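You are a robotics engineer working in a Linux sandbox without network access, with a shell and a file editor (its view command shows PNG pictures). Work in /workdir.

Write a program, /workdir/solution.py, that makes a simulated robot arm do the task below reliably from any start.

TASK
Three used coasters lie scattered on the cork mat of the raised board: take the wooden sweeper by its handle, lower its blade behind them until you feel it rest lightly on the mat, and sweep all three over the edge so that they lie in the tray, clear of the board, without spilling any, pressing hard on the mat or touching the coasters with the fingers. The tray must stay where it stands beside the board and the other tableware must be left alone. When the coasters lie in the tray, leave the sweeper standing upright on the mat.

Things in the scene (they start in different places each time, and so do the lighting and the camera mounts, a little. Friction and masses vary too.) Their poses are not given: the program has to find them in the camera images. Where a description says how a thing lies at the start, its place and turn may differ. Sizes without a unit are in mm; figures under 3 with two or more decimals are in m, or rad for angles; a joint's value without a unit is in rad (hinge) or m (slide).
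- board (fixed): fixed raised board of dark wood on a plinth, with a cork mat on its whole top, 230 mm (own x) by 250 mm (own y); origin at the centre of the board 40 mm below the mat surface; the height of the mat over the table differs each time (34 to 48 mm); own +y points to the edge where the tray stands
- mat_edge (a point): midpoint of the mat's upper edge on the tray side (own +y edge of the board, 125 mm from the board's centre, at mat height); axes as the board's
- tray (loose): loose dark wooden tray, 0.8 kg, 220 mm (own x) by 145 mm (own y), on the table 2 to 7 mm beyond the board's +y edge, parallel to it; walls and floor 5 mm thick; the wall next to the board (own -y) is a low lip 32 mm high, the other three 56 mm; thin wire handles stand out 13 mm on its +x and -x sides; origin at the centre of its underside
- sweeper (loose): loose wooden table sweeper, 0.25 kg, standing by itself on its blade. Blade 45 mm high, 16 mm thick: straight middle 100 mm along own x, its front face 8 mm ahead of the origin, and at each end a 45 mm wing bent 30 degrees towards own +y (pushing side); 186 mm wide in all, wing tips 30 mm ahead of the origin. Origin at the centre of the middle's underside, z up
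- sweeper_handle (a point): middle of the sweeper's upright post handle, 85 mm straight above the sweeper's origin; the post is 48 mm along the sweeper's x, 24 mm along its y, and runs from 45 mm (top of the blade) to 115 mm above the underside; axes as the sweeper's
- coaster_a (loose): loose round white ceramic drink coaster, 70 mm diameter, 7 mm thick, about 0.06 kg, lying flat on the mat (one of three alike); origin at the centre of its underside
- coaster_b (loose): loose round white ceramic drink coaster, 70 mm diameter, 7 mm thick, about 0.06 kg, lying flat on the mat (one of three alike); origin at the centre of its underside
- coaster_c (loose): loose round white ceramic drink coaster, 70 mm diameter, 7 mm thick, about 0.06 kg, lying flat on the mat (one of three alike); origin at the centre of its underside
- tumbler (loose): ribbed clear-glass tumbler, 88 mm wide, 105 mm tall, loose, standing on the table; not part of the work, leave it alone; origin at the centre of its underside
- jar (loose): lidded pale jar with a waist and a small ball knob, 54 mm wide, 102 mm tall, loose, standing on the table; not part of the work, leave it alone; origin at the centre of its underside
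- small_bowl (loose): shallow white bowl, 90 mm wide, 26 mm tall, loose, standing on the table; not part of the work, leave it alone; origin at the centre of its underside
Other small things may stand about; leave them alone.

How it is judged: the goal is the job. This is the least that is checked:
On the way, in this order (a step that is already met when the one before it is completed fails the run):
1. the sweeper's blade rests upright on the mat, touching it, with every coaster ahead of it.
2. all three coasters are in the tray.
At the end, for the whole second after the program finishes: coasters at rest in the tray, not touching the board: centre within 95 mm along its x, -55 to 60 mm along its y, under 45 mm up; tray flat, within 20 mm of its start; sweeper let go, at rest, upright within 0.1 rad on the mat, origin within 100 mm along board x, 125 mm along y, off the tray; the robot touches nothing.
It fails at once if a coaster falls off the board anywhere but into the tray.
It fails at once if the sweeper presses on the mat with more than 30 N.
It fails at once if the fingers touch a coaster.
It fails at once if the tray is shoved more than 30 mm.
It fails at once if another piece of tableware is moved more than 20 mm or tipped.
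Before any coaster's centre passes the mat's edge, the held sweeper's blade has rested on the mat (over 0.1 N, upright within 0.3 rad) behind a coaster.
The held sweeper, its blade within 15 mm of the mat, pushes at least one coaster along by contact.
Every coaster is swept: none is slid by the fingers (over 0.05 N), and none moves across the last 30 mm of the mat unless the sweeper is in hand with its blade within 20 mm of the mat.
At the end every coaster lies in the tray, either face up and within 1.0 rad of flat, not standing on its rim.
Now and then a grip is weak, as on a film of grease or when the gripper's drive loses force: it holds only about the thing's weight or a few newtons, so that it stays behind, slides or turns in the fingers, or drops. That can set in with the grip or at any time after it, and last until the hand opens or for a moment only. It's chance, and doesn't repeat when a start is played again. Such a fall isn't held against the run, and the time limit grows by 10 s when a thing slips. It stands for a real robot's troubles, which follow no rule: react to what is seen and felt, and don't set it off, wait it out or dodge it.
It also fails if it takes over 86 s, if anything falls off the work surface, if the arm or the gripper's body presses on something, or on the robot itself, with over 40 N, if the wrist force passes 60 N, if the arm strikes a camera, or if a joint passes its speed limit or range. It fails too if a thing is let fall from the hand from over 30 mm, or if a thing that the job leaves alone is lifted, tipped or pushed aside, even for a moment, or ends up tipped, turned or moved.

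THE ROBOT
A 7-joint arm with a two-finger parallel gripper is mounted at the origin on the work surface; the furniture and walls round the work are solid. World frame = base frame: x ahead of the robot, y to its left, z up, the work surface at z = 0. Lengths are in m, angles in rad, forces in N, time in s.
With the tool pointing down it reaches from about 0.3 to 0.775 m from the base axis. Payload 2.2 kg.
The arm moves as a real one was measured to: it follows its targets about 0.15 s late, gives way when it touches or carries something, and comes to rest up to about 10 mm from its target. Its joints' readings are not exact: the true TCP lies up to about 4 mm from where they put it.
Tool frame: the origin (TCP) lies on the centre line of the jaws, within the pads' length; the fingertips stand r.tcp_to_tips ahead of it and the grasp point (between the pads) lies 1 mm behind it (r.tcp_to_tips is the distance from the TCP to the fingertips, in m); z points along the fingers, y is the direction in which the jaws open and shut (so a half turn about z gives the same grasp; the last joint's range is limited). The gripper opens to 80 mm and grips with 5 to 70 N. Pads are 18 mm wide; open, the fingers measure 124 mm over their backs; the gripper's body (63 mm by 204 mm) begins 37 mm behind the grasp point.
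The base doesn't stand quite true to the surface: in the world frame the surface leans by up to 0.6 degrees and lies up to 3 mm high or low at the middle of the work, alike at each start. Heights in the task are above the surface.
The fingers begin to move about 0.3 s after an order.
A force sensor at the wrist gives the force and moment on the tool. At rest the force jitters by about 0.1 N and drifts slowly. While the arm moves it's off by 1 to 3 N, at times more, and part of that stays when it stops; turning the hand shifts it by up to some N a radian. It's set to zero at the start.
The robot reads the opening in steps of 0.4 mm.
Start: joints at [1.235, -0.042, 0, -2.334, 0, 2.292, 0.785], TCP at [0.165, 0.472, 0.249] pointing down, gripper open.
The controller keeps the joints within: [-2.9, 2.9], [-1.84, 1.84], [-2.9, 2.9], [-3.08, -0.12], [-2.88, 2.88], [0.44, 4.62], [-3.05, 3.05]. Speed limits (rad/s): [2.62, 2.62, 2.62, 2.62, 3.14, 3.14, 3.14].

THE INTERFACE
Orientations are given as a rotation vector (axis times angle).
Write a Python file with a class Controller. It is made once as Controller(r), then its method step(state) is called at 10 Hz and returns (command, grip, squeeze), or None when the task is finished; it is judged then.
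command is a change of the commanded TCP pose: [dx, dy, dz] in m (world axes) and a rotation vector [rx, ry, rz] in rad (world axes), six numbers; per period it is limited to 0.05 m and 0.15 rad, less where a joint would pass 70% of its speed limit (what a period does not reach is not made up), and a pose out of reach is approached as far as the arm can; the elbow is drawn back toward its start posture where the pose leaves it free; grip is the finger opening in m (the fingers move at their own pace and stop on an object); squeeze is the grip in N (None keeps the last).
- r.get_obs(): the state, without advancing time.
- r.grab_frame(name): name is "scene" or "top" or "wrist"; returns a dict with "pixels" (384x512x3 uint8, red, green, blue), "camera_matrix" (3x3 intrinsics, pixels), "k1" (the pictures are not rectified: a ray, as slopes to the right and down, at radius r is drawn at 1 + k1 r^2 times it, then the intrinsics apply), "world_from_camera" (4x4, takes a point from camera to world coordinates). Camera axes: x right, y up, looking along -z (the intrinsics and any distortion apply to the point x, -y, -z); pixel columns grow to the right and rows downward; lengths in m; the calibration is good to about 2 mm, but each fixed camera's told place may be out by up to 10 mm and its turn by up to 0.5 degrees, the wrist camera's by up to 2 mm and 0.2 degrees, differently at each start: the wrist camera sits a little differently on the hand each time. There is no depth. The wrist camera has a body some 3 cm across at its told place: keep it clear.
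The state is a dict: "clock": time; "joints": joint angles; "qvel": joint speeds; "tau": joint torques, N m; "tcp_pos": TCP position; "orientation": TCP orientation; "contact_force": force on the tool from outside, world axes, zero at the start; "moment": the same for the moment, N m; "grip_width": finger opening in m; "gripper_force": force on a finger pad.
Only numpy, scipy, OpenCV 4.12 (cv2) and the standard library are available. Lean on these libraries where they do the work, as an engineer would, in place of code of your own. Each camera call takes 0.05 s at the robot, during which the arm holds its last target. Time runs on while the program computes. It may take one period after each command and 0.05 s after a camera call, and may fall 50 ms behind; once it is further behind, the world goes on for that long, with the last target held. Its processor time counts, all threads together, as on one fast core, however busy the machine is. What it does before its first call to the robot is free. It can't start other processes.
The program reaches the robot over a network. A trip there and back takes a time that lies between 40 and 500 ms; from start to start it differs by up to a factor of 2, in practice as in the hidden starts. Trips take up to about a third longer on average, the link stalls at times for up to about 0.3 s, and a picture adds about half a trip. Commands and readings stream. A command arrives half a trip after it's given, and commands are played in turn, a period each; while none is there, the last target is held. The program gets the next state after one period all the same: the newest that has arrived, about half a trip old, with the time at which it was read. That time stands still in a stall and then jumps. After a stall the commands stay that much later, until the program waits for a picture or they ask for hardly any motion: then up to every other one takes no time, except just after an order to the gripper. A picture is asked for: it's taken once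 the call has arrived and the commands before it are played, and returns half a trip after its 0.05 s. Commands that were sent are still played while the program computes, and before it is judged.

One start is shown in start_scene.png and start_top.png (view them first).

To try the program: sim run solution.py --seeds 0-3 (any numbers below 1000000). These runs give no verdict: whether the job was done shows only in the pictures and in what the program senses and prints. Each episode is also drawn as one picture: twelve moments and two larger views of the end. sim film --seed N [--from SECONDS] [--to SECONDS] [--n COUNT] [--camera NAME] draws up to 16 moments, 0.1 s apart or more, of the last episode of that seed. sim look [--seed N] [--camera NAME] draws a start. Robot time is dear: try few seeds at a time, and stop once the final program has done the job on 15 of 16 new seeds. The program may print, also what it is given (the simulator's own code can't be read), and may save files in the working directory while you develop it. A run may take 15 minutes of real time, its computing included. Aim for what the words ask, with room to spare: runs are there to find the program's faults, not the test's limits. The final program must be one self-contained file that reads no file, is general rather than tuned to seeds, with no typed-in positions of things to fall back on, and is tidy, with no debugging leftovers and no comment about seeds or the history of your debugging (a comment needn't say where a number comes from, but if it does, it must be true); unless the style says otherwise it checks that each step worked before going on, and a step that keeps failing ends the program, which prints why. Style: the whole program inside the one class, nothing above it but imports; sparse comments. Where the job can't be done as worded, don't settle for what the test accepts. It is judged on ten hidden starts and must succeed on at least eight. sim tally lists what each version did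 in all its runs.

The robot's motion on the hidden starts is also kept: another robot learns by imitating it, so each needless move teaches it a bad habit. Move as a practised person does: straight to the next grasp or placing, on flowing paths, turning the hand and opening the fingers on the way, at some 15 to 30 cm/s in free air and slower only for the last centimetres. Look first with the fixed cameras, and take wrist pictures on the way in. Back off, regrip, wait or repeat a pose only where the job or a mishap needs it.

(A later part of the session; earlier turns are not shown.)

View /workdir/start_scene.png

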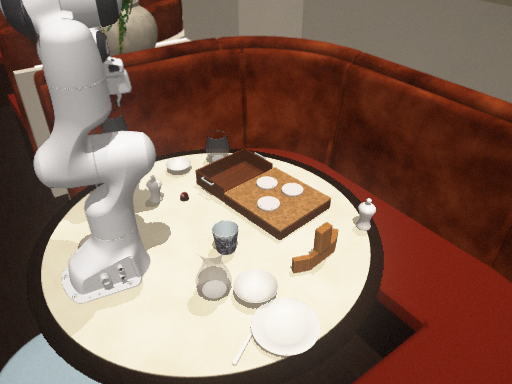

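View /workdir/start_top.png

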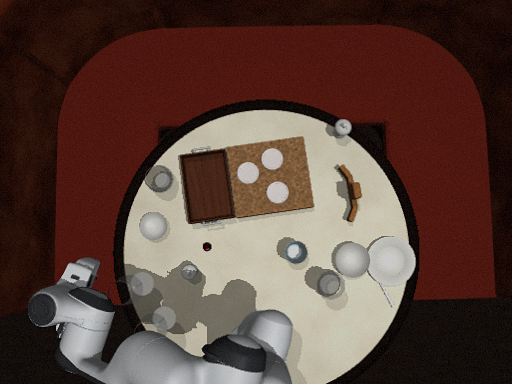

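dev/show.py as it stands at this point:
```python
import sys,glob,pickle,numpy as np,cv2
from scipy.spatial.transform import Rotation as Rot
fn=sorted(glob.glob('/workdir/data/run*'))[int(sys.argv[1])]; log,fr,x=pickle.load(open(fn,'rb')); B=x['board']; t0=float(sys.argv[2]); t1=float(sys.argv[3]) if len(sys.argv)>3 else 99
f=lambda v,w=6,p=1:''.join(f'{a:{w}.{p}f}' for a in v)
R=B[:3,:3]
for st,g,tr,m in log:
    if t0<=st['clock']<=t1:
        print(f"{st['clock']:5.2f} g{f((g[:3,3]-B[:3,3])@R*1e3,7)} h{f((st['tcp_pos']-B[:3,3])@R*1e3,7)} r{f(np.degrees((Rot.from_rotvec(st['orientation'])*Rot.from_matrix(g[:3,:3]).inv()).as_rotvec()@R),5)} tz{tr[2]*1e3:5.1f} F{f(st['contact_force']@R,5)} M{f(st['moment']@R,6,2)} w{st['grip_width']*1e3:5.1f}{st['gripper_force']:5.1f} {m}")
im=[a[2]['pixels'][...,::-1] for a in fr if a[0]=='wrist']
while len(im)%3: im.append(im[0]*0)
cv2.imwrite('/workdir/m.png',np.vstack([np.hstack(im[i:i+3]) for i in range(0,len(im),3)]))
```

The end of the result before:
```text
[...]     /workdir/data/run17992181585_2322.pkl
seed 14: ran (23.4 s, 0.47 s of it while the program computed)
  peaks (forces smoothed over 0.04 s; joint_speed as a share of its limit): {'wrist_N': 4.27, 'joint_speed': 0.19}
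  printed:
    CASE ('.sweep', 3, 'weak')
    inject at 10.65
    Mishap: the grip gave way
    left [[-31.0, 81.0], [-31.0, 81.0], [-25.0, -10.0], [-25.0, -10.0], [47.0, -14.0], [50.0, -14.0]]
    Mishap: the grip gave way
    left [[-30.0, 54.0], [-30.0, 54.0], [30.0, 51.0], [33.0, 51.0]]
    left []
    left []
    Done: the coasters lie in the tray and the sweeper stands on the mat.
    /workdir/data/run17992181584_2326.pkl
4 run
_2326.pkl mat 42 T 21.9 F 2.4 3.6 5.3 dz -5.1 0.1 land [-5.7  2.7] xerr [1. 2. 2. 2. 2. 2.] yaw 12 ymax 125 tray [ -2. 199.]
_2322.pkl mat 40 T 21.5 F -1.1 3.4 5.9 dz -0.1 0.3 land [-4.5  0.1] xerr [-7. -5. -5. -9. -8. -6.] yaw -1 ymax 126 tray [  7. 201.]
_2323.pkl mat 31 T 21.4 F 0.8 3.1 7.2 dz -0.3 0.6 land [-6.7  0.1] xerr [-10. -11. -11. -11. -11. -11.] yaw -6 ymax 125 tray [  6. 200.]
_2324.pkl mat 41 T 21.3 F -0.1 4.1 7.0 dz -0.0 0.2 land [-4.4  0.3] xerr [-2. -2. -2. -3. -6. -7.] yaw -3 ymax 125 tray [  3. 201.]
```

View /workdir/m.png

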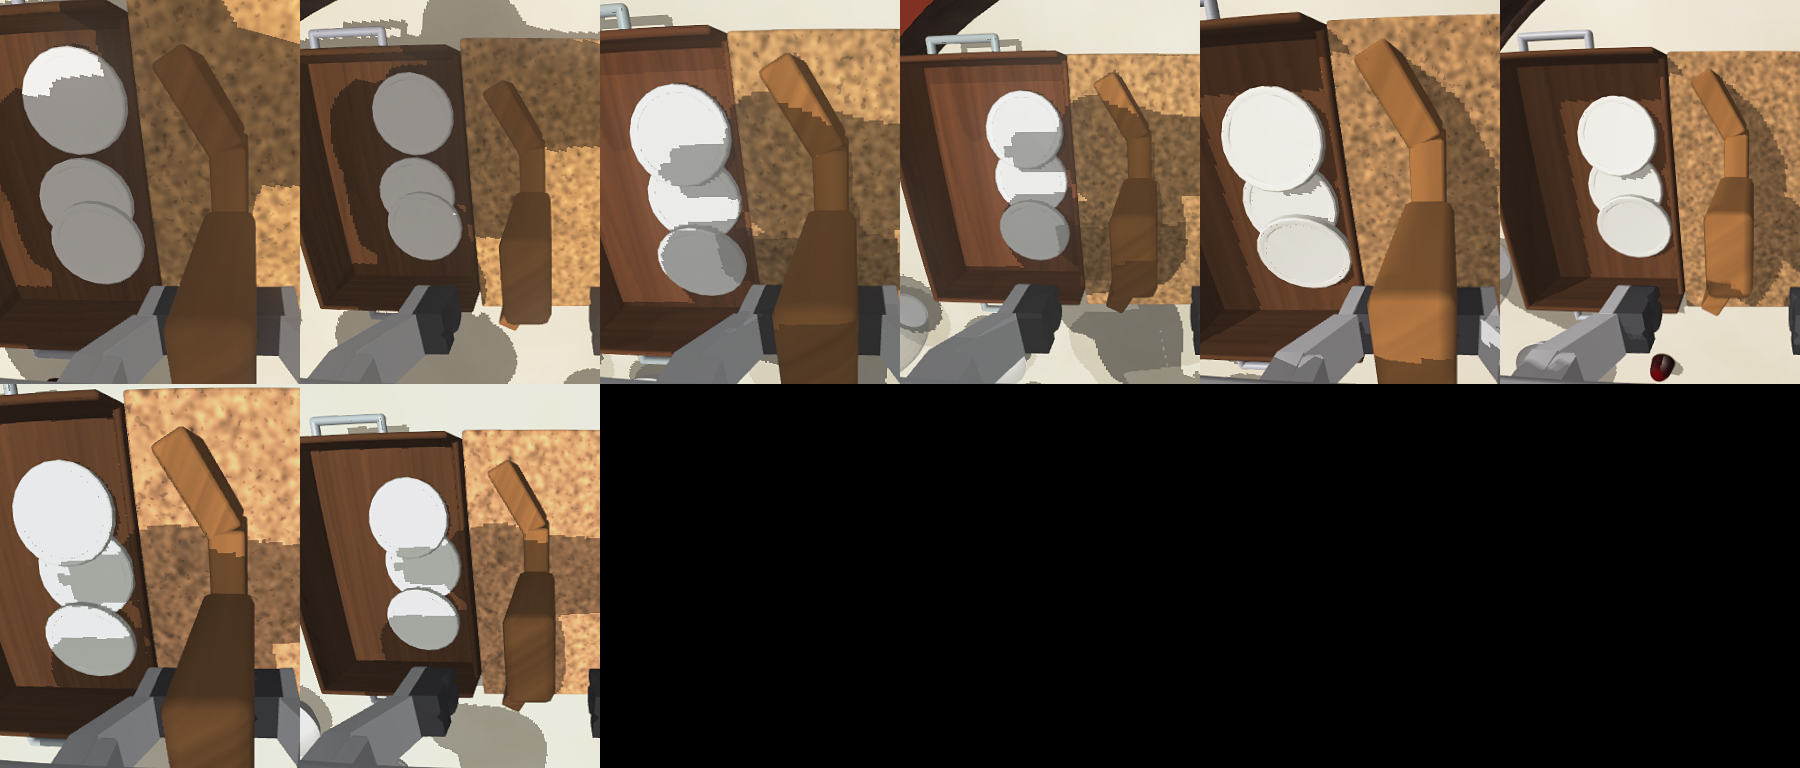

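```bash
cd /workdir; python3 dev/show.py -4 10.4 19 | cut -c1-170;  sim film --seed 11 --from 13.6 --to 16 --n 12 --camera wrist
```

```bash
cd /workdir; python3 dev/show.py -2 6.5 10 | cut -c1-170; echo ..; python3 dev/show.py -2 13.3 19 | cut -c1-170
```

View /workdir/pics/part_5_11.png

```text
10.45 g    1.1  -83.2   90.8 h   -4.6  -80.5   92.9 r  0.4  0.1  0.1 tz  0.0 F -1.0  0.7  1.2 M  0.17  0.13  0.04 w 23.8 59.9 clear_mat.sweep
10.55 g    0.9  -79.2   91.1 h   -4.5  -80.5   92.9 r  0.4  0.1  0.1 tz  0.0 F -1.1  0.7  2.5 M  0.24  0.19  0.03 w 23.8 59.9 clear_mat.sweep
10.65 g    0.7  -73.7   91.2 h   -4.3  -80.4   92.9 r  0.3  0.1  0.0 tz  0.0 F -1.2  0.1  2.0 M  0.08  0.21  0.03 w 23.8 59.9 clear_mat.sweep
10.75 g    0.5  -66.9   91.2 h   -3.6  -79.6   93.0 r  0.2  0.0  0.0 tz  0.0 F -0.7 -0.8  1.2 M -0.30  0.22  0.01 w 24.2  5.0 clear_mat.sweep
10.85 g   -0.8  -71.6   91.3 h   -2.3  -76.9   93.0 r  0.1  0.1  0.0 tz  0.0 F  0.1 -0.5  0.6 M -0.18  0.08  0.00 w 24.2  5.0 recover
10.95 g   -2.5  -77.9   91.3 h   -0.4  -72.4   93.0 r  0.0  0.1  0.0 tz  0.0 F -0.7 -0.7  3.5 M -0.28  0.15  0.01 w 24.2  5.0 recover
11.05 g   -3.7  -82.4   91.3 h    1.7  -67.9   92.9 r -0.1  0.1  0.0 tz  0.0 F  0.1  0.0  4.7 M -0.20  0.10  0.01 w 23.8  5.0 recover
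11.15 g   -4.4  -84.9   91.3 h    1.5  -68.2   92.7 r -0.2  0.1 -0.0 tz  0.0 F  0.7  1.5  3.3 M  0.43 -0.20  0.02 w 23.8  5.0 recover
11.25 g   -4.4  -84.9   89.6 h   -0.1  -72.2   92.7 r -0.3  0.1 -0.4 tz  0.0 F  1.0  1.5  3.1 M  0.50 -0.16  0.00 w 23.8  5.0 recover
11.35 g   -4.4  -84.9   88.2 h   -2.2  -76.8   92.7 r -0.5  0.2 -0.8 tz  0.0 F  1.1  0.9  3.3 M  0.40 -0.13 -0.01 w 24.2  5.0 recover
11.45 g   -4.4  -84.9   88.2 h   -3.5  -79.7   92.7 r -0.5  0.2 -1.1 tz  0.0 F  0.3  1.2  2.6 M  0.39 -0.12 -0.01 w 24.2  5.0 recover.open.until
11.55 g   -4.4  -84.9   88.2 h   -3.7  -80.2   92.7 r -0.6  0.2 -1.2 tz  0.0 F -0.8  1.7  5.4 M  0.48  0.11  0.03 w 23.8 60.0 recover.open.until
11.64 g   -4.4  -84.9   88.2 h   -3.7  -80.2   92.7 r -0.6  0.2 -1.2 tz  0.0 F  0.2  1.1  4.0 M  0.39 -0.03 -0.00 w 23.8 45.1 recover.open.until
11.75 g   -4.4  -84.9   88.2 h   -3.7  -80.2   92.7 r -0.6  0.2 -1.2 tz  0.0 F -0.0  1.1  4.2 M  0.39 -0.00 -0.00 w 23.8 44.0 recover.open.until
11.85 g   -4.4  -84.9   88.2 h   -3.8  -80.2   92.6 r -0.6  0.2 -1.2 tz  0.0 F  0.8  0.2  0.2 M  0.03 -0.08 -0.01 w 24.9  0.0 recover.open.until
11.95 g   -6.4  -82.3   89.3 h   -5.5  -79.9   91.1 r -0.5 -0.3 -0.4 tz -0.4 F -0.2  0.5  0.2 M  0.03  0.00  0.00 w 32.9  0.0 take_sweeper
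12.27 g   -7.0  -81.6   92.0 h   -6.2  -79.8   90.2 r -0.5 -0.5 -0.3 tz -0.6 F  0.1  0.5  0.1 M  0.03 -0.01 -0.00 w 49.9  0.0 take_sweeper
12.37 g   -7.0  -81.6   92.0 h   -6.2  -79.8   90.2 r -0.5 -0.5 -0.3 tz -0.6 F  0.2  0.0  0.1 M  0.03 -0.02  0.00 w 49.9  0.0 take_sweeper.until
12.47 g   -7.0  -81.6   92.0 h   -6.3  -79.8   90.1 r -0.5 -0.4 -0.3 tz -0.6 F  0.2  0.2 -0.2 M  0.03 -0.02  0.00 w 49.9  0.0 take_sweeper.until
12.57 g   -7.0  -81.6   92.0 h   -6.3  -79.8   90.1 r -0.5 -0.4 -0.3 tz -0.6 F  0.2  0.2 -0.0 M  0.02 -0.01 -0.00 w 49.9  0.0 take_sweeper.until
12.67 g   -7.0  -81.6   92.0 h   -6.3  -79.8   90.1 r -0.5 -0.4 -0.3 tz -0.6 F -0.1  0.2  0.1 M  0.03 -0.01 -0.00 w 49.9  0.0 take_sweeper.until
12.77 g   -7.0  -81.6   92.0 h   -6.3  -79.8   90.1 r -0.5 -0.4 -0.3 tz -0.6 F -0.1  0.2  0.2 M  0.03 -0.01 -0.00 w 48.4  0.0 take_sweeper.until
12.87 g   -7.0  -81.6   92.0 h   -6.3  -79.8   90.1 r -0.5 -0.4 -0.3 tz -0.6 F -0.1  0.6 -0.1 M  0.03 -0.01 -0.00 w 40.1  0.0 take_sweeper.until
12.97 g   -7.0  -81.6   92.0 h   -6.3  -79.8   90.2 r -0.5 -0.4 -0.3 tz -0.6 F -0.1  0.4 -0.1 M  0.03 -0.01 -0.00 w 30.2  0.0 take_sweeper.until
13.07 g   -6.8  -80.0   91.5 h   -6.3  -79.8   90.2 r -0.5 -0.4 -0.3 tz  0.0 F -0.3  0.3  1.2 M -0.00  0.05  0.02 w 23.8 60.0 clear_mat.sweep
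13.16 g   -6.8  -76.1   91.5 h   -6.3  -79.8   90.2 r -0.5 -0.4 -0.3 tz  0.0 F -0.0  0.2  0.8 M  0.06  0.00  0.02 w 23.8 60.0 clear_mat.sweep
13.27 g   -6.8  -70.7   91.5 h   -6.3  -79.8   90.1 r -0.5 -0.4 -0.3 tz  0.0 F -0.2  0.3  0.9 M  0.05  0.02  0.02 w 23.8 60.0 clear_mat.sweep
13.36 g   -6.7  -64.0   91.6 h   -6.2  -79.6   90.1 r -0.5 -0.4 -0.3 tz  0.0 F -0.5 -0.8  1.2 M -0.17  0.11 -0.01 w 23.8 60.0 clear_mat.sweep
13.47 g   -6.7  -55.9   91.7 h   -5.5  -78.0   90.1 r -0.5 -0.4 -0.1 tz  0.0 F -0.6 -2.0  1.9 M -0.26  0.11 -0.01 w 23.8 60.0 clear_mat.sweep
13.57 g   -6.6  -46.4   92.0 h   -4.0  -74.1   90.1 r -0.4 -0.4  0.1 tz  0.0 F -0.2 -2.0  2.3 M -0.32  0.06 -0.00 w 23.8 60.0 clear_mat.sweep
13.66 g   -6.5  -35.5   92.2 h   -2.8  -68.2   90.0 r -0.4 -0.3  0.2 tz  0.0 F -0.1 -1.3  2.4 M -0.33 -0.02 -0.01 w 23.8 60.0 clear_mat.sweep
13.77 g   -6.4  -23.2   92.5 h   -1.9  -59.1   90.0 r -0.3 -0.2  0.2 tz  0.0 F -0.9 -1.5  2.6 M -0.39 -0.11 -0.00 w 23.8 60.0 clear_mat.sweep
13.87 g   -6.3   -9.6   92.8 h   -1.6  -49.3   90.0 r -0.1  0.0  0.1 tz  0.0 F -1.1 -3.1  2.9 M -0.43  0.03  0.02 w 23.8 45.0 clear_mat.sweep
13.97 g   -6.2    5.4   93.0 h   -1.7  -38.0   89.8 r  0.0  0.3  0.1 tz  0.0 F  0.7 -1.8  2.1 M -0.35 -0.04  0.01 w 23.8 17.6 clear_mat.sweep
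14.07 g   -5.8   -0.6   93.0 h   -1.9  -25.5   89.5 r  0.1  0.5  0.1 tz  0.0 F  1.1 -0.3  1.5 M -0.44 -0.01  0.01 w 23.8 17.4 recover
14.17 g   -4.9  -14.1   93.0 h   -2.2  -11.6   89.5 r  0.2  0.8  0.1 tz  0.0 F  0.3 -3.1  0.4 M -0.39 -0.05  0.01 w 23.8 17.4 recover
14.26 g   -4.0  -27.2   93.0 h   -2.6    1.4   89.5 r  0.3  1.1 -0.0 tz  0.0 F  1.6  2.0  0.1 M -0.01 -0.08  0.01 w 23.8 17.4 recover
14.37 g   -3.3  -37.8   93.0 h   -3.4    5.5   89.6 r  0.3  1.3 -0.2 tz  0.0 F  1.1  3.1 -1.5 M  0.38 -0.11  0.01 w 23.8 17.4 recover
14.46 g   -2.7  -45.9   93.0 h   -5.5   -3.2   89.8 r  0.1  1.2 -1.0 tz  0.0 F -1.0  1.7 -2.1 M  0.19 -0.07 -0.01 w 23.8 17.4 recover
14.57 g   -2.4  -51.5   93.0 h   -9.1  -20.5   91.3 r -0.2  1.1 -1.6 tz  0.0 F -1.8 -1.2 -3.4 M -0.04 -0.00 -0.01 w 23.8 60.0 recover
14.67 g   -2.2  -54.6   93.0 h  -10.6  -34.4   93.7 r -0.4  0.8 -1.6 tz  0.0 F -1.2 -1.0 -1.9 M -0.11  0.02  0.00 w 23.8 60.0 recover
14.77 g   -2.2  -54.6   90.5 h  -10.2  -42.6   94.9 r -0.5  0.5 -1.5 tz  0.0 F -0.5 -0.9 -2.2 M -0.07 -0.00  0.00 w 23.8 60.0 recover
14.87 g   -2.2  -54.6   87.3 h   -9.0  -46.7   94.5 r -0.6  0.4 -1.4 tz  0.0 F  0.2 -0.4 -2.2 M -0.01 -0.02 -0.01 w 23.8 60.0 recover
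14.97 g   -2.2  -54.6   85.2 h   -8.0  -48.9   93.4 r -0.6  0.4 -1.2 tz  0.0 F -0.2  0.4 -1.8 M -0.01 -0.04 -0.00 w 23.8 60.0 recover
15.07 g   -2.2  -54.6   85.2 h   -7.9  -49.2   91.3 r -0.5  0.6 -1.2 tz  0.0 F  0.4  0.1 -1.8 M  0.03 -0.05  0.00 w 23.8 60.0 recover.open.until
15.17 g   -2.2  -54.6   85.2 h   -7.7  -49.4   89.8 r -0.5  0.7 -1.2 tz  0.0 F -1.8  0.7  4.4 M  0.40  0.71  0.01 w 23.8 60.0 recover.open.until
15.27 g   -2.2  -54.6   85.2 h   -7.6  -49.4   89.8 r -0.5  0.7 -1.2 tz  0.0 F -0.8  0.8  2.7 M  0.23  0.51 -0.02 w 23.8 60.0 recover.open.until
15.37 g   -2.2  -54.6   85.2 h   -7.6  -49.4   89.8 r -0.5  0.7 -1.2 tz  0.0 F -0.8  0.5  2.7 M  0.26  0.51 -0.01 w 23.8 60.0 recover.open.until
15.47 g   -2.2  -54.6   85.2 h   -7.6  -49.4   89.8 r -0.5  0.7 -1.2 tz  0.0 F -0.1 -0.3  0.2 M -0.01 -0.02 -0.01 w 24.9  0.2 recover.open.until
15.57 g   -5.0  -53.0   86.0 h   -7.9  -49.2   88.7 r -0.4  0.6 -0.7 tz -0.5 F -0.2 -0.3  0.2 M  0.02 -0.02 -0.00 w 32.9  0.0 take_sweeper
15.87 g   -8.0  -51.3   88.9 h   -7.7  -49.3   87.9 r -0.3  0.3 -0.1 tz -0.8 F -0.2  0.1  0.0 M  0.03 -0.04 -0.00 w 49.9  0.0 take_sweeper
15.97 g   -8.2  -51.2   91.6 h   -7.6  -49.4   87.9 r -0.3  0.3 -0.1 tz -0.7 F -0.2  0.4 -0.2 M  0.03 -0.03  0.00 w 49.9  0.0 take_sweeper
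16.07 g   -8.2  -51.2   91.6 h   -7.6  -49.4   87.9 r -0.3  0.3 -0.1 tz -0.7 F -0.2  0.2  0.2 M  0.02 -0.04  0.00 w 49.9  0.0 take_sweeper.until
16.07 g   -8.2  -51.2   91.6 h   -7.6  -49.4   87.9 r -0.3  0.3 -0.1 tz -0.7 F -0.2  0.2  0.2 M  0.02 -0.04  0.00 w 49.9  0.0 take_sweeper.until
16.07 g   -8.2  -51.2   91.6 h   -7.6  -49.4   87.9 r -0.3  0.3 -0.1 tz -0.7 F -0.2  0.2  0.2 M  0.02 -0.04  0.00 w 49.9  0.0 take_sweeper.until
16.36 g   -8.2  -51.2   91.6 h   -7.7  -49.6   87.9 r -0.3  0.3 -0.1 tz -0.7 F -0.1  0.3 -0.2 M  0.02 -0.03  0.00 w 49.9  0.0 take_sweeper.until
16.46 g   -8.2  -51.2   91.6 h   -7.7  -49.6   87.9 r -0.3  0.3 -0.1 tz -0.7 F -0.2  0.3 -0.2 M  0.03 -0.02  0.00 w 49.9  0.0 take_sweeper.until
16.56 g   -8.2  -51.2   91.6 h   -7.7  -49.6   87.9 r -0.3  0.3 -0.1 tz -0.7 F -0.0  0.2 -0.1 M  0.04 -0.03  0.00 w 49.9  0.0 take_sweeper.until
16.67 g   -8.2  -51.2   91.6 h   -7.7  -49.6   87.9 r -0.3  0.3 -0.1 tz -0.7 F -0.2  0.3  0.1 M  0.03 -0.03  0.01 w 48.0  0.0 take_sweeper.until
16.76 g   -8.2  -51.2   91.6 h   -7.7  -49.6   87.9 r -0.3  0.3 -0.1 tz -0.7 F -0.3 -0.0  0.2 M  0.03 -0.04 -0.00 w 40.1  0.0 take_sweeper.until
16.87 g   -8.2  -51.2   91.6 h   -7.7  -49.6   87.9 r -0.3  0.3 -0.1 tz -0.7 F -0.3  0.2 -0.2 M  0.03 -0.03  0.00 w 29.5  0.0 take_sweeper.until
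16.97 g   -7.0  -50.1   90.9 h   -7.7  -49.6   87.9 r -0.3  0.3 -0.1 tz  0.0 F -0.1  0.0  0.4 M  0.07 -0.02 -0.00 w 23.8 60.0 clear_mat.sweep
17.07 g   -7.0  -46.1   90.8 h   -7.7  -49.6   87.9 r -0.3  0.3 -0.1 tz  0.0 F -0.3  0.4  0.3 M  0.07 -0.03  0.01 w 23.8 60.0 clear_mat.sweep
17.17 g   -7.0  -40.7   90.8 h   -7.7  -49.6   88.0 r -0.3  0.3 -0.1 tz  0.0 F -0.3  0.2  0.3 M  0.07 -0.02 -0.00 w 23.8 60.0 clear_mat.sweep
17.26 g   -6.9  -33.8   90.7 h   -7.7  -49.6   88.0 r -0.3  0.3 -0.2 tz  0.0 F  0.0  0.4  0.5 M  0.08 -0.02 -0.00 w 23.8 60.0 clear_mat.sweep
17.37 g   -6.8  -25.5   90.7 h   -7.7  -49.5   88.0 r -0.4  0.3 -0.2 tz  0.0 F -0.5 -0.3  0.6 M -0.11  0.09 -0.01 w 23.8 60.0 clear_mat.sweep
17.47 g   -6.8  -15.9   90.6 h   -7.1  -48.1   87.9 r -0.3  0.3 -0.1 tz  0.0 F -0.4 -0.9  0.1 M -0.20  0.05 -0.01 w 23.8 60.0 clear_mat.sweep
17.57 g   -6.7   -4.8   90.7 h   -5.7  -43.6   87.9 r -0.3  0.3  0.3 tz  0.0 F -0.5 -2.0  1.6 M -0.24  0.01  0.00 w 23.8 60.0 clear_mat.sweep
17.67 g   -6.5    7.7   90.8 h   -4.5  -36.3   87.9 r -0.2  0.3  0.5 tz  0.0 F -0.2 -1.1  1.5 M -0.24 -0.05  0.00 w 23.8 60.0 clear_mat.sweep
17.77 g   -6.3   21.6   90.8 h   -4.0  -27.1   87.8 r -0.1  0.4  0.5 tz  0.0 F -0.3  0.8  0.9 M -0.24 -0.14 -0.00 w 23.8 60.0 clear_mat.sweep
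17.87 g   -6.1   36.9   90.9 h   -3.7  -16.7   87.8 r  0.0  0.4  0.5 tz  0.0 F -1.5 -0.8  1.6 M -0.27 -0.16 -0.03 w 23.8 60.0 clear_mat.sweep
17.97 g   -5.7   53.3   90.9 h   -3.5   -5.3   87.8 r  0.1  0.4  0.3 tz  0.0 F  0.7 -0.9  1.4 M -0.30 -0.16 -0.03 w 23.8 60.0 clear_mat.sweep
18.07 g   -5.2   69.8   90.8 h   -3.2    7.6   87.8 r  0.2  0.3  0.2 tz  0.0 F  1.4 -4.3  0.2 M -1.21 -0.10  0.17 w 23.8 60.0 clear_mat.sweep
18.17 g   -4.6   86.2   90.7 h   -3.0   21.4   87.9 r  0.3  0.2  0.1 tz  0.0 F  0.3 -1.3  0.2 M -0.47 -0.12 -0.01 w 23.8 60.0 clear_mat.sweep
18.27 g   -4.1  101.0   90.6 h   -2.7   37.3   87.9 r  0.3  0.2 -0.0 tz  0.0 F -1.2 -1.4  0.2 M -0.47 -0.05  0.01 w 23.8 60.0 clear_mat.sweep
18.37 g   -3.6  113.0   90.5 h   -2.5   54.6   87.9 r  0.4  0.2 -0.0 tz  0.0 F -1.4 -1.8 -0.0 M -0.38 -0.05 -0.01 w 23.8 60.0 clear_mat.sweep
18.46 g   -3.3  122.1   90.5 h   -2.3   70.6   87.9 r  0.5  0.2 -0.1 tz  0.0 F  0.6 -1.7  1.0 M -0.39 -0.02 -0.00 w 23.8 60.0 clear_mat.sweep
18.57 g   -3.3  122.1   90.5 h   -2.0   88.7   87.9 r  0.6  0.2 -0.1 tz  0.0 F -0.4  0.9  0.4 M -0.31 -0.02  0.00 w 23.8 60.0 clear_mat.sweep.until
18.67 g   -3.3  122.1   90.5 h   -1.8  103.7   87.9 r  0.5  0.2 -0.1 tz  0.0 F  0.2 -0.2  1.5 M -0.24 -0.02 -0.00 w 23.8 60.0 clear_mat.sweep.until
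18.76 g   -3.3  121.2   94.5 h   -1.7  114.7   88.0 r  0.4  0.2 -0.2 tz  0.0 F  0.1 -0.4  2.0 M -0.23 -0.04  0.01 w 23.8 60.0 clear_mat.park.lower
18.87 g   -3.1  115.0  100.3 h   -1.7  123.3   88.0 r  0.3  0.1 -0.2 tz  0.0 F -0.3  0.8  0.3 M -0.10 -0.04 -0.00 w 23.8 60.0 clear_mat.park.lower
18.96 g   -2.7  104.3  103.8 h   -1.8  125.1   88.0 r  0.3  0.1 -0.3 tz  0.0 F -0.0  0.3  0.8 M  0.03 -0.09  0.02 w 23.8 60.0 clear_mat.park.lower
picture: /workdir/pics/part_5_11.png
```

```text
 6.58 g  -83.4 -204.9   54.2 h  -81.5 -205.5   55.9 r  0.3 -0.2 -0.0 tz  0.2 F -1.0  0.4  0.1 M  0.02 -0.02  0.01 w 53.7  0.0 take_sweeper.until
 6.68 g  -83.4 -204.9   54.2 h  -81.4 -205.3   55.7 r  0.3 -0.2 -0.1 tz  0.2 F -0.7  0.6  0.0 M  0.02 -0.01  0.01 w 44.2  0.0 take_sweeper.until
 6.78 g  -83.4 -204.9   54.2 h  -81.3 -205.2   55.6 r  0.4 -0.3 -0.1 tz  0.2 F -0.8  0.5 -0.2 M  0.02 -0.01  0.01 w 34.4  0.0 take_sweeper.until
 6.88 g  -83.4 -204.9   54.2 h  -81.1 -204.9   55.4 r  0.5 -0.3 -0.1 tz  0.2 F -0.8  0.2  1.3 M  0.10  0.04 -0.01 w 24.6  9.4 take_sweeper.until
 6.98 g  -77.2 -209.9   58.8 h  -81.0 -205.0   55.4 r  0.6 -0.4 -0.2 tz  0.0 F -1.1  0.9  2.3 M  0.12  0.24  0.02 w 23.8 59.2 clear_mat.get_behind.glide
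 7.08 g  -77.2 -209.9   68.0 h  -80.8 -205.2   55.4 r  0.6 -0.4 -0.1 tz  0.0 F -1.8  3.5 -1.0 M  0.84  0.30 -0.04 w 23.4 60.1 clear_mat.get_behind.glide
 7.18 g  -77.2 -209.8   82.0 h  -80.6 -205.3   55.3 r  0.6 -0.5 -0.0 tz  0.0 F -1.6  0.6  1.1 M  0.06  0.08 -0.02 w 23.8 11.3 clear_mat.get_behind.glide
 7.28 g  -79.5 -206.7   82.0 h  -80.4 -205.7   55.4 r  0.5 -0.1  0.2 tz  0.0 F -1.0  1.3 -0.9 M  0.14  0.08 -0.00 w 23.8 10.9 recover
 7.38 g  -81.1 -204.5   82.1 h  -78.5 -207.0   57.5 r  0.2 -0.2  0.6 tz  0.0 F -1.4  1.1 -2.9 M  0.16  0.10  0.01 w 23.8 10.9 recover
 7.48 g  -81.1 -204.5   78.5 h  -74.8 -208.6   65.0 r -0.3 -0.8  0.8 tz  0.0 F -1.4  0.5 -1.9 M  0.15  0.02  0.01 w 23.8 10.9 recover
 7.58 g  -81.1 -204.5   74.1 h  -72.9 -208.3   73.4 r -0.3 -1.2  0.9 tz  0.0 F -1.0  0.7 -0.3 M  0.06 -0.01  0.01 w 23.8 10.9 recover
 7.68 g  -81.1 -204.5   69.6 h  -74.7 -206.3   77.8 r -0.2 -1.5  0.8 tz  0.0 F -0.6  0.2 -1.0 M -0.01 -0.04  0.01 w 23.8 60.0 recover
 7.78 g  -81.1 -204.5   65.2 h  -77.9 -204.1   76.8 r -0.0 -1.3  0.9 tz  0.0 F -0.5 -0.0 -0.2 M  0.06  0.01 -0.02 w 23.8 60.0 recover
 7.87 g  -81.1 -204.5   60.8 h  -78.1 -204.1   76.6 r  0.0 -1.3  0.8 tz  0.0 F  0.9 -1.1  4.9 M -0.15 -0.33  0.03 w 23.8 60.0 recover.open.until
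 7.97 g  -81.1 -204.5   60.8 h  -78.1 -204.1   76.5 r  0.1 -1.3  0.8 tz  0.0 F  0.9 -1.3  8.4 M -0.30 -0.39  0.09 w 23.8 60.0 recover.open.until
 8.08 g  -81.1 -204.5   60.8 h  -78.1 -204.2   76.5 r  0.1 -1.4  0.7 tz  0.0 F  0.3 -1.6 10.3 M -0.28 -0.19  0.17 w 23.8 60.0 recover.open.until
 8.18 g  -81.1 -204.5   60.8 h  -78.1 -204.4   76.4 r  0.2 -1.4  0.7 tz  0.0 F -0.8 -1.3 13.9 M -0.14  0.06  0.24 w 23.8 60.0 recover.open.until
 8.28 g  -81.1 -204.5   60.8 h  -78.1 -204.5   76.4 r  0.2 -1.5  0.7 tz  0.0 F -1.4 -1.5 16.3 M -0.09  0.25  0.30 w 23.8 60.0 recover.open.until
 8.38 g  -81.1 -204.5   60.8 h  -81.2 -202.8   72.4 r  0.4 -0.9  0.7 tz  0.0 F -1.5 -1.0  0.4 M  0.02  0.04 -0.00 w 29.1  0.0 recover.open.until
 8.47 g  -83.5 -205.7   60.1 h  -84.8 -200.6   65.2 r  0.6 -0.5  1.0 tz -0.7 F -0.7  0.5 -1.1 M  0.05  0.06  0.00 w 38.6  0.0 take_sweeper
 8.78 g  -86.1 -207.0   58.0 h  -85.0 -200.6   61.6 r  0.6 -0.8  1.3 tz -0.9 F -0.8  0.5  0.3 M  0.01 -0.00  0.01 w 49.9  0.0 take_sweeper
 8.88 g  -86.2 -207.0   55.7 h  -85.0 -200.8   61.6 r  0.6 -0.8  1.2 tz -1.0 F -0.6  0.2  0.0 M  0.03 -0.01  0.01 w 49.9  0.0 take_sweeper
 8.97 g  -86.2 -207.0   55.7 h  -85.3 -201.4   61.6 r  0.6 -0.8  1.1 tz -1.2 F -0.8  0.3  0.1 M  0.03 -0.01  0.01 w 49.9  0.0 take_sweeper.until
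 9.08 g  -86.2 -207.0   55.7 h  -86.5 -203.4   61.2 r  0.6 -0.7  0.8 tz -1.2 F -0.8  0.1  0.3 M  0.01 -0.01  0.00 w 49.9  0.0 take_sweeper.until
 9.18 g  -86.2 -207.0   55.7 h  -88.1 -205.0   59.6 r  0.6 -0.5  0.6 tz -1.2 F -0.3 -0.3  0.5 M -0.00  0.01 -0.00 w 49.9  0.0 take_sweeper.until
 9.28 g  -86.2 -207.0   55.7 h  -89.0 -205.4   58.0 r  0.5 -0.3  0.4 tz -1.2 F -0.4  0.2  0.1 M  0.00  0.01  0.00 w 49.9  0.0 take_sweeper.until
 9.38 g  -86.2 -207.0   55.7 h  -89.0 -205.1   57.3 r  0.4 -0.2  0.4 tz -1.2 F -0.7  0.6 -0.3 M  0.01 -0.01  0.01 w 49.9  0.0 take_sweeper.until
 9.47 g  -86.2 -207.0   55.7 h  -88.8 -204.8   57.2 r  0.4 -0.2  0.3 tz -1.2 F -0.6  0.5 -0.1 M  0.03 -0.02 -0.00 w 49.9  0.0 take_sweeper.until
 9.58 g  -86.2 -207.0   55.7 h  -88.7 -204.8   57.2 r  0.4 -0.2  0.3 tz -1.2 F -0.6  0.2  0.1 M  0.02 -0.02  0.01 w 43.1  0.0 take_sweeper.until
 9.68 g  -86.2 -207.0   55.7 h  -88.8 -205.0   57.2 r  0.4 -0.2  0.3 tz -1.2 F -0.8  0.2  0.0 M  0.02 -0.02  0.00 w 33.6  0.0 take_sweeper.until
 9.78 g  -86.2 -207.0   55.7 h  -88.7 -205.3   57.3 r  0.4 -0.3  0.3 tz -1.2 F -0.4  0.0  0.0 M -0.08 -0.07  0.00 w 24.2  0.2 take_sweeper.until
 9.88 g  -84.5 -209.5   58.9 h  -88.8 -205.4   57.2 r  0.4 -0.3  0.3 tz  0.0 F -1.3  0.5  1.7 M  0.16  0.10  0.01 w 23.8 59.8 clear_mat.get_behind.glide
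 9.97 g  -84.5 -209.5   68.2 h  -88.8 -205.4   57.2 r  0.4 -0.3  0.3 tz  0.0 F -1.4  0.3  2.5 M  0.17  0.16  0.01 w 23.8 59.8 clear_mat.get_behind.glide
..
13.38 g    3.1  -29.0   89.6 h   -1.7  -69.8   92.1 r -0.1  0.3 -0.1 tz  0.0 F -0.7 -0.5 -1.0 M -0.12 -0.18 -0.04 w 23.8 59.8 clear_mat.sweep
13.48 g    3.5  -14.4   89.4 h   -1.3  -65.9   92.1 r -0.2  0.3 -0.1 tz  0.0 F -0.9 -2.1 -0.4 M -0.25 -0.18 -0.05 w 23.8 59.8 clear_mat.sweep
13.58 g    3.9    1.8   89.4 h   -0.7  -58.2   92.1 r -0.2  0.3 -0.1 tz  0.0 F -0.8 -1.8  0.2 M -0.25 -0.16 -0.05 w 23.8 59.8 clear_mat.sweep
13.68 g    4.3   18.7   89.3 h   -0.0  -47.6   92.1 r -0.3  0.3  0.0 tz  0.0 F -0.7 -0.8 -0.3 M -0.27 -0.17 -0.03 w 23.8 59.8 clear_mat.sweep
13.78 g    4.8   35.6   89.3 h    0.4  -33.7   92.1 r -0.3  0.3  0.1 tz  0.0 F -0.8  0.2  0.1 M -0.23 -0.17 -0.02 w 23.8 59.8 clear_mat.sweep
13.88 g    5.2   52.6   89.8 h    0.4  -19.0   92.1 r -0.3  0.2  0.2 tz  0.0 F  0.2 -2.1  4.3 M -0.80  0.16  0.03 w 24.2  4.9 clear_mat.sweep
13.98 g    4.9   46.7   89.9 h    0.1   -2.8   92.2 r -0.3  0.2  0.3 tz  0.0 F  1.1 -0.5 -0.2 M -0.17 -0.13  0.01 w 24.2  5.0 recover
14.08 g    4.1   32.8   90.0 h   -0.8   13.5   92.2 r -0.4  0.1  0.3 tz  0.0 F -1.6  0.4 -0.5 M -0.16 -0.05  0.00 w 24.2  5.0 recover
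14.18 g    3.1   15.4   90.1 h   -2.0   30.8   92.3 r -0.3  0.1  0.3 tz  0.0 F -1.1 -2.1 -0.3 M -0.37  0.05 -0.00 w 24.2  5.0 recover
14.28 g    2.2    0.2   90.2 h   -2.6   47.5   92.2 r -0.3  0.0  0.4 tz  0.0 F -1.2  2.5 -1.3 M  0.14 -0.01 -0.01 w 23.8  5.0 recover
14.38 g    1.5  -12.5   90.3 h   -2.6   53.3   92.2 r -0.3 -0.0  0.3 tz  0.0 F -1.2  3.0 -0.7 M  0.35  0.05  0.06 w 23.8  5.0 recover
14.48 g    0.9  -22.8   90.3 h   -1.3   44.1   92.0 r -0.4 -0.0 -0.5 tz  0.0 F -1.0  2.8  1.9 M  0.62 -0.01  0.02 w 24.2  5.0 recover
14.58 g    0.5  -30.7   90.4 h    1.0   26.2   92.0 r -0.6 -0.0 -1.1 tz  0.0 F -0.5  1.9  3.5 M  0.61 -0.02  0.02 w 24.2  5.0 recover
14.68 g    0.1  -36.1   90.4 h    2.7    6.9   91.9 r -0.8 -0.0 -1.3 tz  0.0 F -1.8  2.2  4.8 M  0.54 -0.02  0.01 w 24.2  5.1 recover
14.78 g   -0.0  -39.1   90.4 h    3.5   -8.0   91.8 r -0.9 -0.0 -1.3 tz  0.0 F -0.1  2.6  4.5 M  0.58 -0.03  0.02 w 24.2  5.1 recover
14.88 g   -0.0  -39.1   88.4 h    3.7  -17.8   91.7 r -1.0 -0.1 -1.2 tz  0.0 F -1.1  4.0  5.5 M  0.67 -0.02  0.02 w 24.2  5.1 recover.open.until
14.98 g   -0.0  -39.1   88.4 h    3.5  -24.8   91.7 r -1.1 -0.1 -1.0 tz  0.0 F  0.1  2.7  6.0 M  0.62 -0.03  0.01 w 24.2  5.1 recover.open.until
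15.08 g   -0.0  -39.1   88.4 h    3.1  -30.4   91.6 r -1.1 -0.1 -0.9 tz  0.0 F -1.1  3.1  6.5 M  0.85 -0.01  0.20 w 23.8 59.8 recover.open.until
15.11 g   -0.0  -39.1   88.4 h    3.0  -31.5   91.7 r -1.1 -0.1 -0.9 tz  0.0 F -0.2  2.8  5.7 M  0.69 -0.07  0.02 w 23.8 59.7 recover.open.until
15.11 g   -0.0  -39.1   88.4 h    3.0  -31.5   91.7 r -1.1 -0.1 -0.9 tz  0.0 F -0.2  2.8  5.7 M  0.69 -0.07  0.02 w 23.8 59.7 recover.open.until
15.38 g   -0.0  -39.1   88.4 h    2.8  -34.8   91.6 r -1.1 -0.2 -0.8 tz  0.0 F -0.2  1.4  4.7 M  0.13 -0.14  0.04 w 24.2  6.0 recover.open.until
15.47 g    2.8  -37.9   88.8 h    0.3  -35.7   89.9 r -1.1 -0.0 -0.4 tz -0.2 F -1.3 -0.0 -0.2 M  0.05  0.02  0.01 w 30.6  0.0 take_sweeper
15.97 g    6.5  -36.2   89.7 h   -2.1  -36.8   88.1 r -1.1 -0.1 -0.0 tz -0.2 F -0.5  0.6  0.2 M  0.07 -0.02  0.01 w 49.9  0.0 take_sweeper
16.08 g    7.4  -35.8   91.8 h   -2.1  -36.8   88.1 r -1.1 -0.1  0.0 tz -0.1 F -0.6  0.7  0.3 M  0.06 -0.02  0.00 w 49.9  0.0 take_sweeper
16.18 g    7.4  -35.8   91.8 h   -1.9  -36.8   88.2 r -1.1 -0.1  0.0 tz -0.1 F -0.5  0.9 -0.0 M  0.06  0.02  0.01 w 49.9  0.0 take_sweeper.until
16.28 g    7.4  -35.8   91.8 h    0.1  -36.8   89.5 r -1.1 -0.3 -0.1 tz -0.2 F -0.3 -0.2 -0.1 M  0.06 -0.00  0.01 w 49.9  0.0 take_sweeper.until
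16.38 g    7.4  -35.8   91.8 h    2.9  -36.8   91.4 r -1.0 -0.6 -0.2 tz -0.2 F  0.1  1.1  0.3 M  0.05 -0.03  0.00 w 49.9  0.0 take_sweeper.until
16.48 g    7.4  -35.8   91.8 h    4.4  -36.8   92.5 r -0.9 -0.8 -0.2 tz -0.2 F -1.0  0.4  0.3 M  0.05 -0.03  0.01 w 49.9  0.0 take_sweeper.until
16.58 g    7.4  -35.8   91.8 h    4.5  -36.7   92.5 r -0.7 -0.8 -0.2 tz -0.2 F -0.5  0.4 -0.0 M  0.05 -0.03  0.01 w 49.9  0.0 take_sweeper.until
16.68 g    7.4  -35.8   91.8 h    4.5  -36.6   92.5 r -0.7 -0.8 -0.1 tz -0.2 F -0.5  0.6 -0.2 M  0.05  0.00  0.01 w 49.9  0.0 take_sweeper.until
16.77 g    7.4  -35.8   91.8 h    4.4  -36.6   92.5 r -0.6 -0.8 -0.1 tz -0.2 F -0.7  0.5 -0.0 M  0.05 -0.01  0.01 w 49.9  0.0 take_sweeper.until
16.88 g    7.4  -35.8   91.8 h    4.4  -36.6   92.5 r -0.6 -0.8 -0.1 tz -0.2 F -0.6  0.4 -0.2 M  0.05 -0.01  0.01 w 43.8  0.0 take_sweeper.until
16.98 g    7.4  -35.8   91.8 h    4.4  -36.5   92.5 r -0.6 -0.8 -0.1 tz -0.2 F -0.6  0.7 -0.1 M  0.04 -0.00  0.01 w 34.4  0.0 take_sweeper.until
17.08 g    8.3  -34.9   91.2 h    4.5  -36.5   92.5 r -0.6 -0.8 -0.1 tz  0.0 F -0.2  0.8 -2.2 M  0.11 -0.17 -0.03 w 23.8 56.2 clear_mat.sweep
17.18 g    8.2  -30.8   91.1 h    4.5  -36.6   92.5 r -0.6 -0.8 -0.1 tz  0.0 F -0.9 -0.0 -0.3 M -0.11 -0.01 -0.00 w 23.8 59.3 clear_mat.sweep
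17.27 g    8.1  -25.2   90.9 h    4.5  -36.6   92.5 r -0.6 -0.8 -0.1 tz  0.0 F -0.8 -0.1 -0.6 M -0.13 -0.00 -0.01 w 23.8 59.3 clear_mat.sweep
17.38 g    7.9  -18.2   90.8 h    4.5  -36.6   92.5 r -0.6 -0.8 -0.1 tz  0.0 F -0.9  0.0 -0.4 M -0.12 -0.00  0.00 w 23.8 59.3 clear_mat.sweep
17.48 g    7.7   -9.8   90.7 h    4.5  -35.6   92.5 r -0.6 -0.7 -0.1 tz  0.0 F -0.8 -1.1 -0.2 M -0.30 -0.00 -0.00 w 23.8 59.3 clear_mat.sweep
17.58 g    7.5    0.1   90.7 h    4.5  -31.4   92.5 r -0.5 -0.7  0.2 tz  0.0 F -0.2 -0.1  0.3 M -0.30 -0.00 -0.00 w 23.8 59.3 clear_mat.sweep
17.68 g    7.3   11.4   90.7 h    4.6  -24.9   92.5 r -0.3 -0.6  0.7 tz  0.0 F  0.3 -2.0  0.6 M -0.32 -0.01  0.00 w 23.8 59.3 clear_mat.sweep
17.77 g    7.1   24.2   90.9 h    4.5  -17.6   92.5 r -0.2 -0.6  1.0 tz  0.0 F -0.5 -1.0  1.5 M -0.35 -0.02  0.00 w 23.8 59.3 clear_mat.sweep
17.88 g    7.0   38.4   91.1 h    4.2   -7.6   92.6 r -0.1 -0.5  1.1 tz  0.0 F -0.4 -1.8  1.9 M -0.33 -0.02  0.01 w 23.8 59.3 clear_mat.sweep
17.98 g    7.2   54.0   91.0 h    3.7    3.4   92.6 r  0.0 -0.3  1.1 tz  0.0 F -0.7 -1.3 -0.4 M -0.27 -0.01 -0.00 w 23.8 59.3 clear_mat.sweep
18.08 g    7.5   70.6   90.9 h    3.1   16.0   92.6 r  0.1 -0.2  1.0 tz  0.0 F -1.5 -0.9 -0.1 M -0.23  0.01  0.01 w 23.8 59.3 clear_mat.sweep
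18.18 g    7.9   87.3   90.8 h    2.7   30.1   92.7 r  0.2 -0.2  0.9 tz  0.0 F -0.3 -1.3 -0.2 M -0.21  0.02  0.00 w 23.8 59.3 clear_mat.sweep
18.27 g    8.3  102.3   90.6 h    2.6   44.1   92.7 r  0.3 -0.2  0.7 tz  0.0 F -1.2 -0.3 -1.0 M -0.22  0.05  0.01 w 23.8 59.3 clear_mat.sweep
18.38 g    8.7  114.5   90.3 h    2.7   61.7   92.7 r  0.5 -0.2  0.6 tz  0.0 F -1.0 -1.2 -1.2 M -0.30  0.08  0.02 w 23.8 59.3 clear_mat.sweep
18.48 g    9.0  123.8   90.1 h    3.1   78.7   92.8 r  0.7 -0.4  0.5 tz  0.0 F -0.3 -0.5 -1.2 M -0.28  0.11  0.02 w 23.8 59.3 clear_mat.sweep
18.54 g    9.0  123.8   90.1 h    3.4   88.4   92.8 r  0.8 -0.4  0.4 tz  0.0 F -0.7 -1.2  1.1 M -0.25  0.12  0.03 w 23.8 59.3 clear_mat.sweep.until
18.54 g    9.0  123.8   90.1 h    3.4   88.4   92.8 r  0.8 -0.4  0.4 tz  0.0 F -0.7 -1.2  1.1 M -0.25  0.12  0.03 w 23.8 59.3 clear_mat.sweep.until
18.78 g    8.9  122.8   94.2 h    4.5  119.7   92.8 r  1.1 -0.4 -0.1 tz  0.0 F -1.1  0.3  1.8 M -0.25  0.08 -0.00 w 23.8 59.5 clear_mat.park.lower
18.88 g    8.2  116.6  100.5 h    5.2  124.5   92.7 r  1.1 -0.4 -0.3 tz  0.0 F -0.6  0.1  1.7 M -0.23  0.08 -0.00 w 23.8 59.7 clear_mat.park.lower
18.98 g    7.1  106.0  105.0 h    5.5  124.8   92.7 r  1.1 -0.3 -0.4 tz  0.0 F -1.4  0.7  1.2 M  0.06  0.15  0.03 w 23.8 59.7 clear_mat.park.lower
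```

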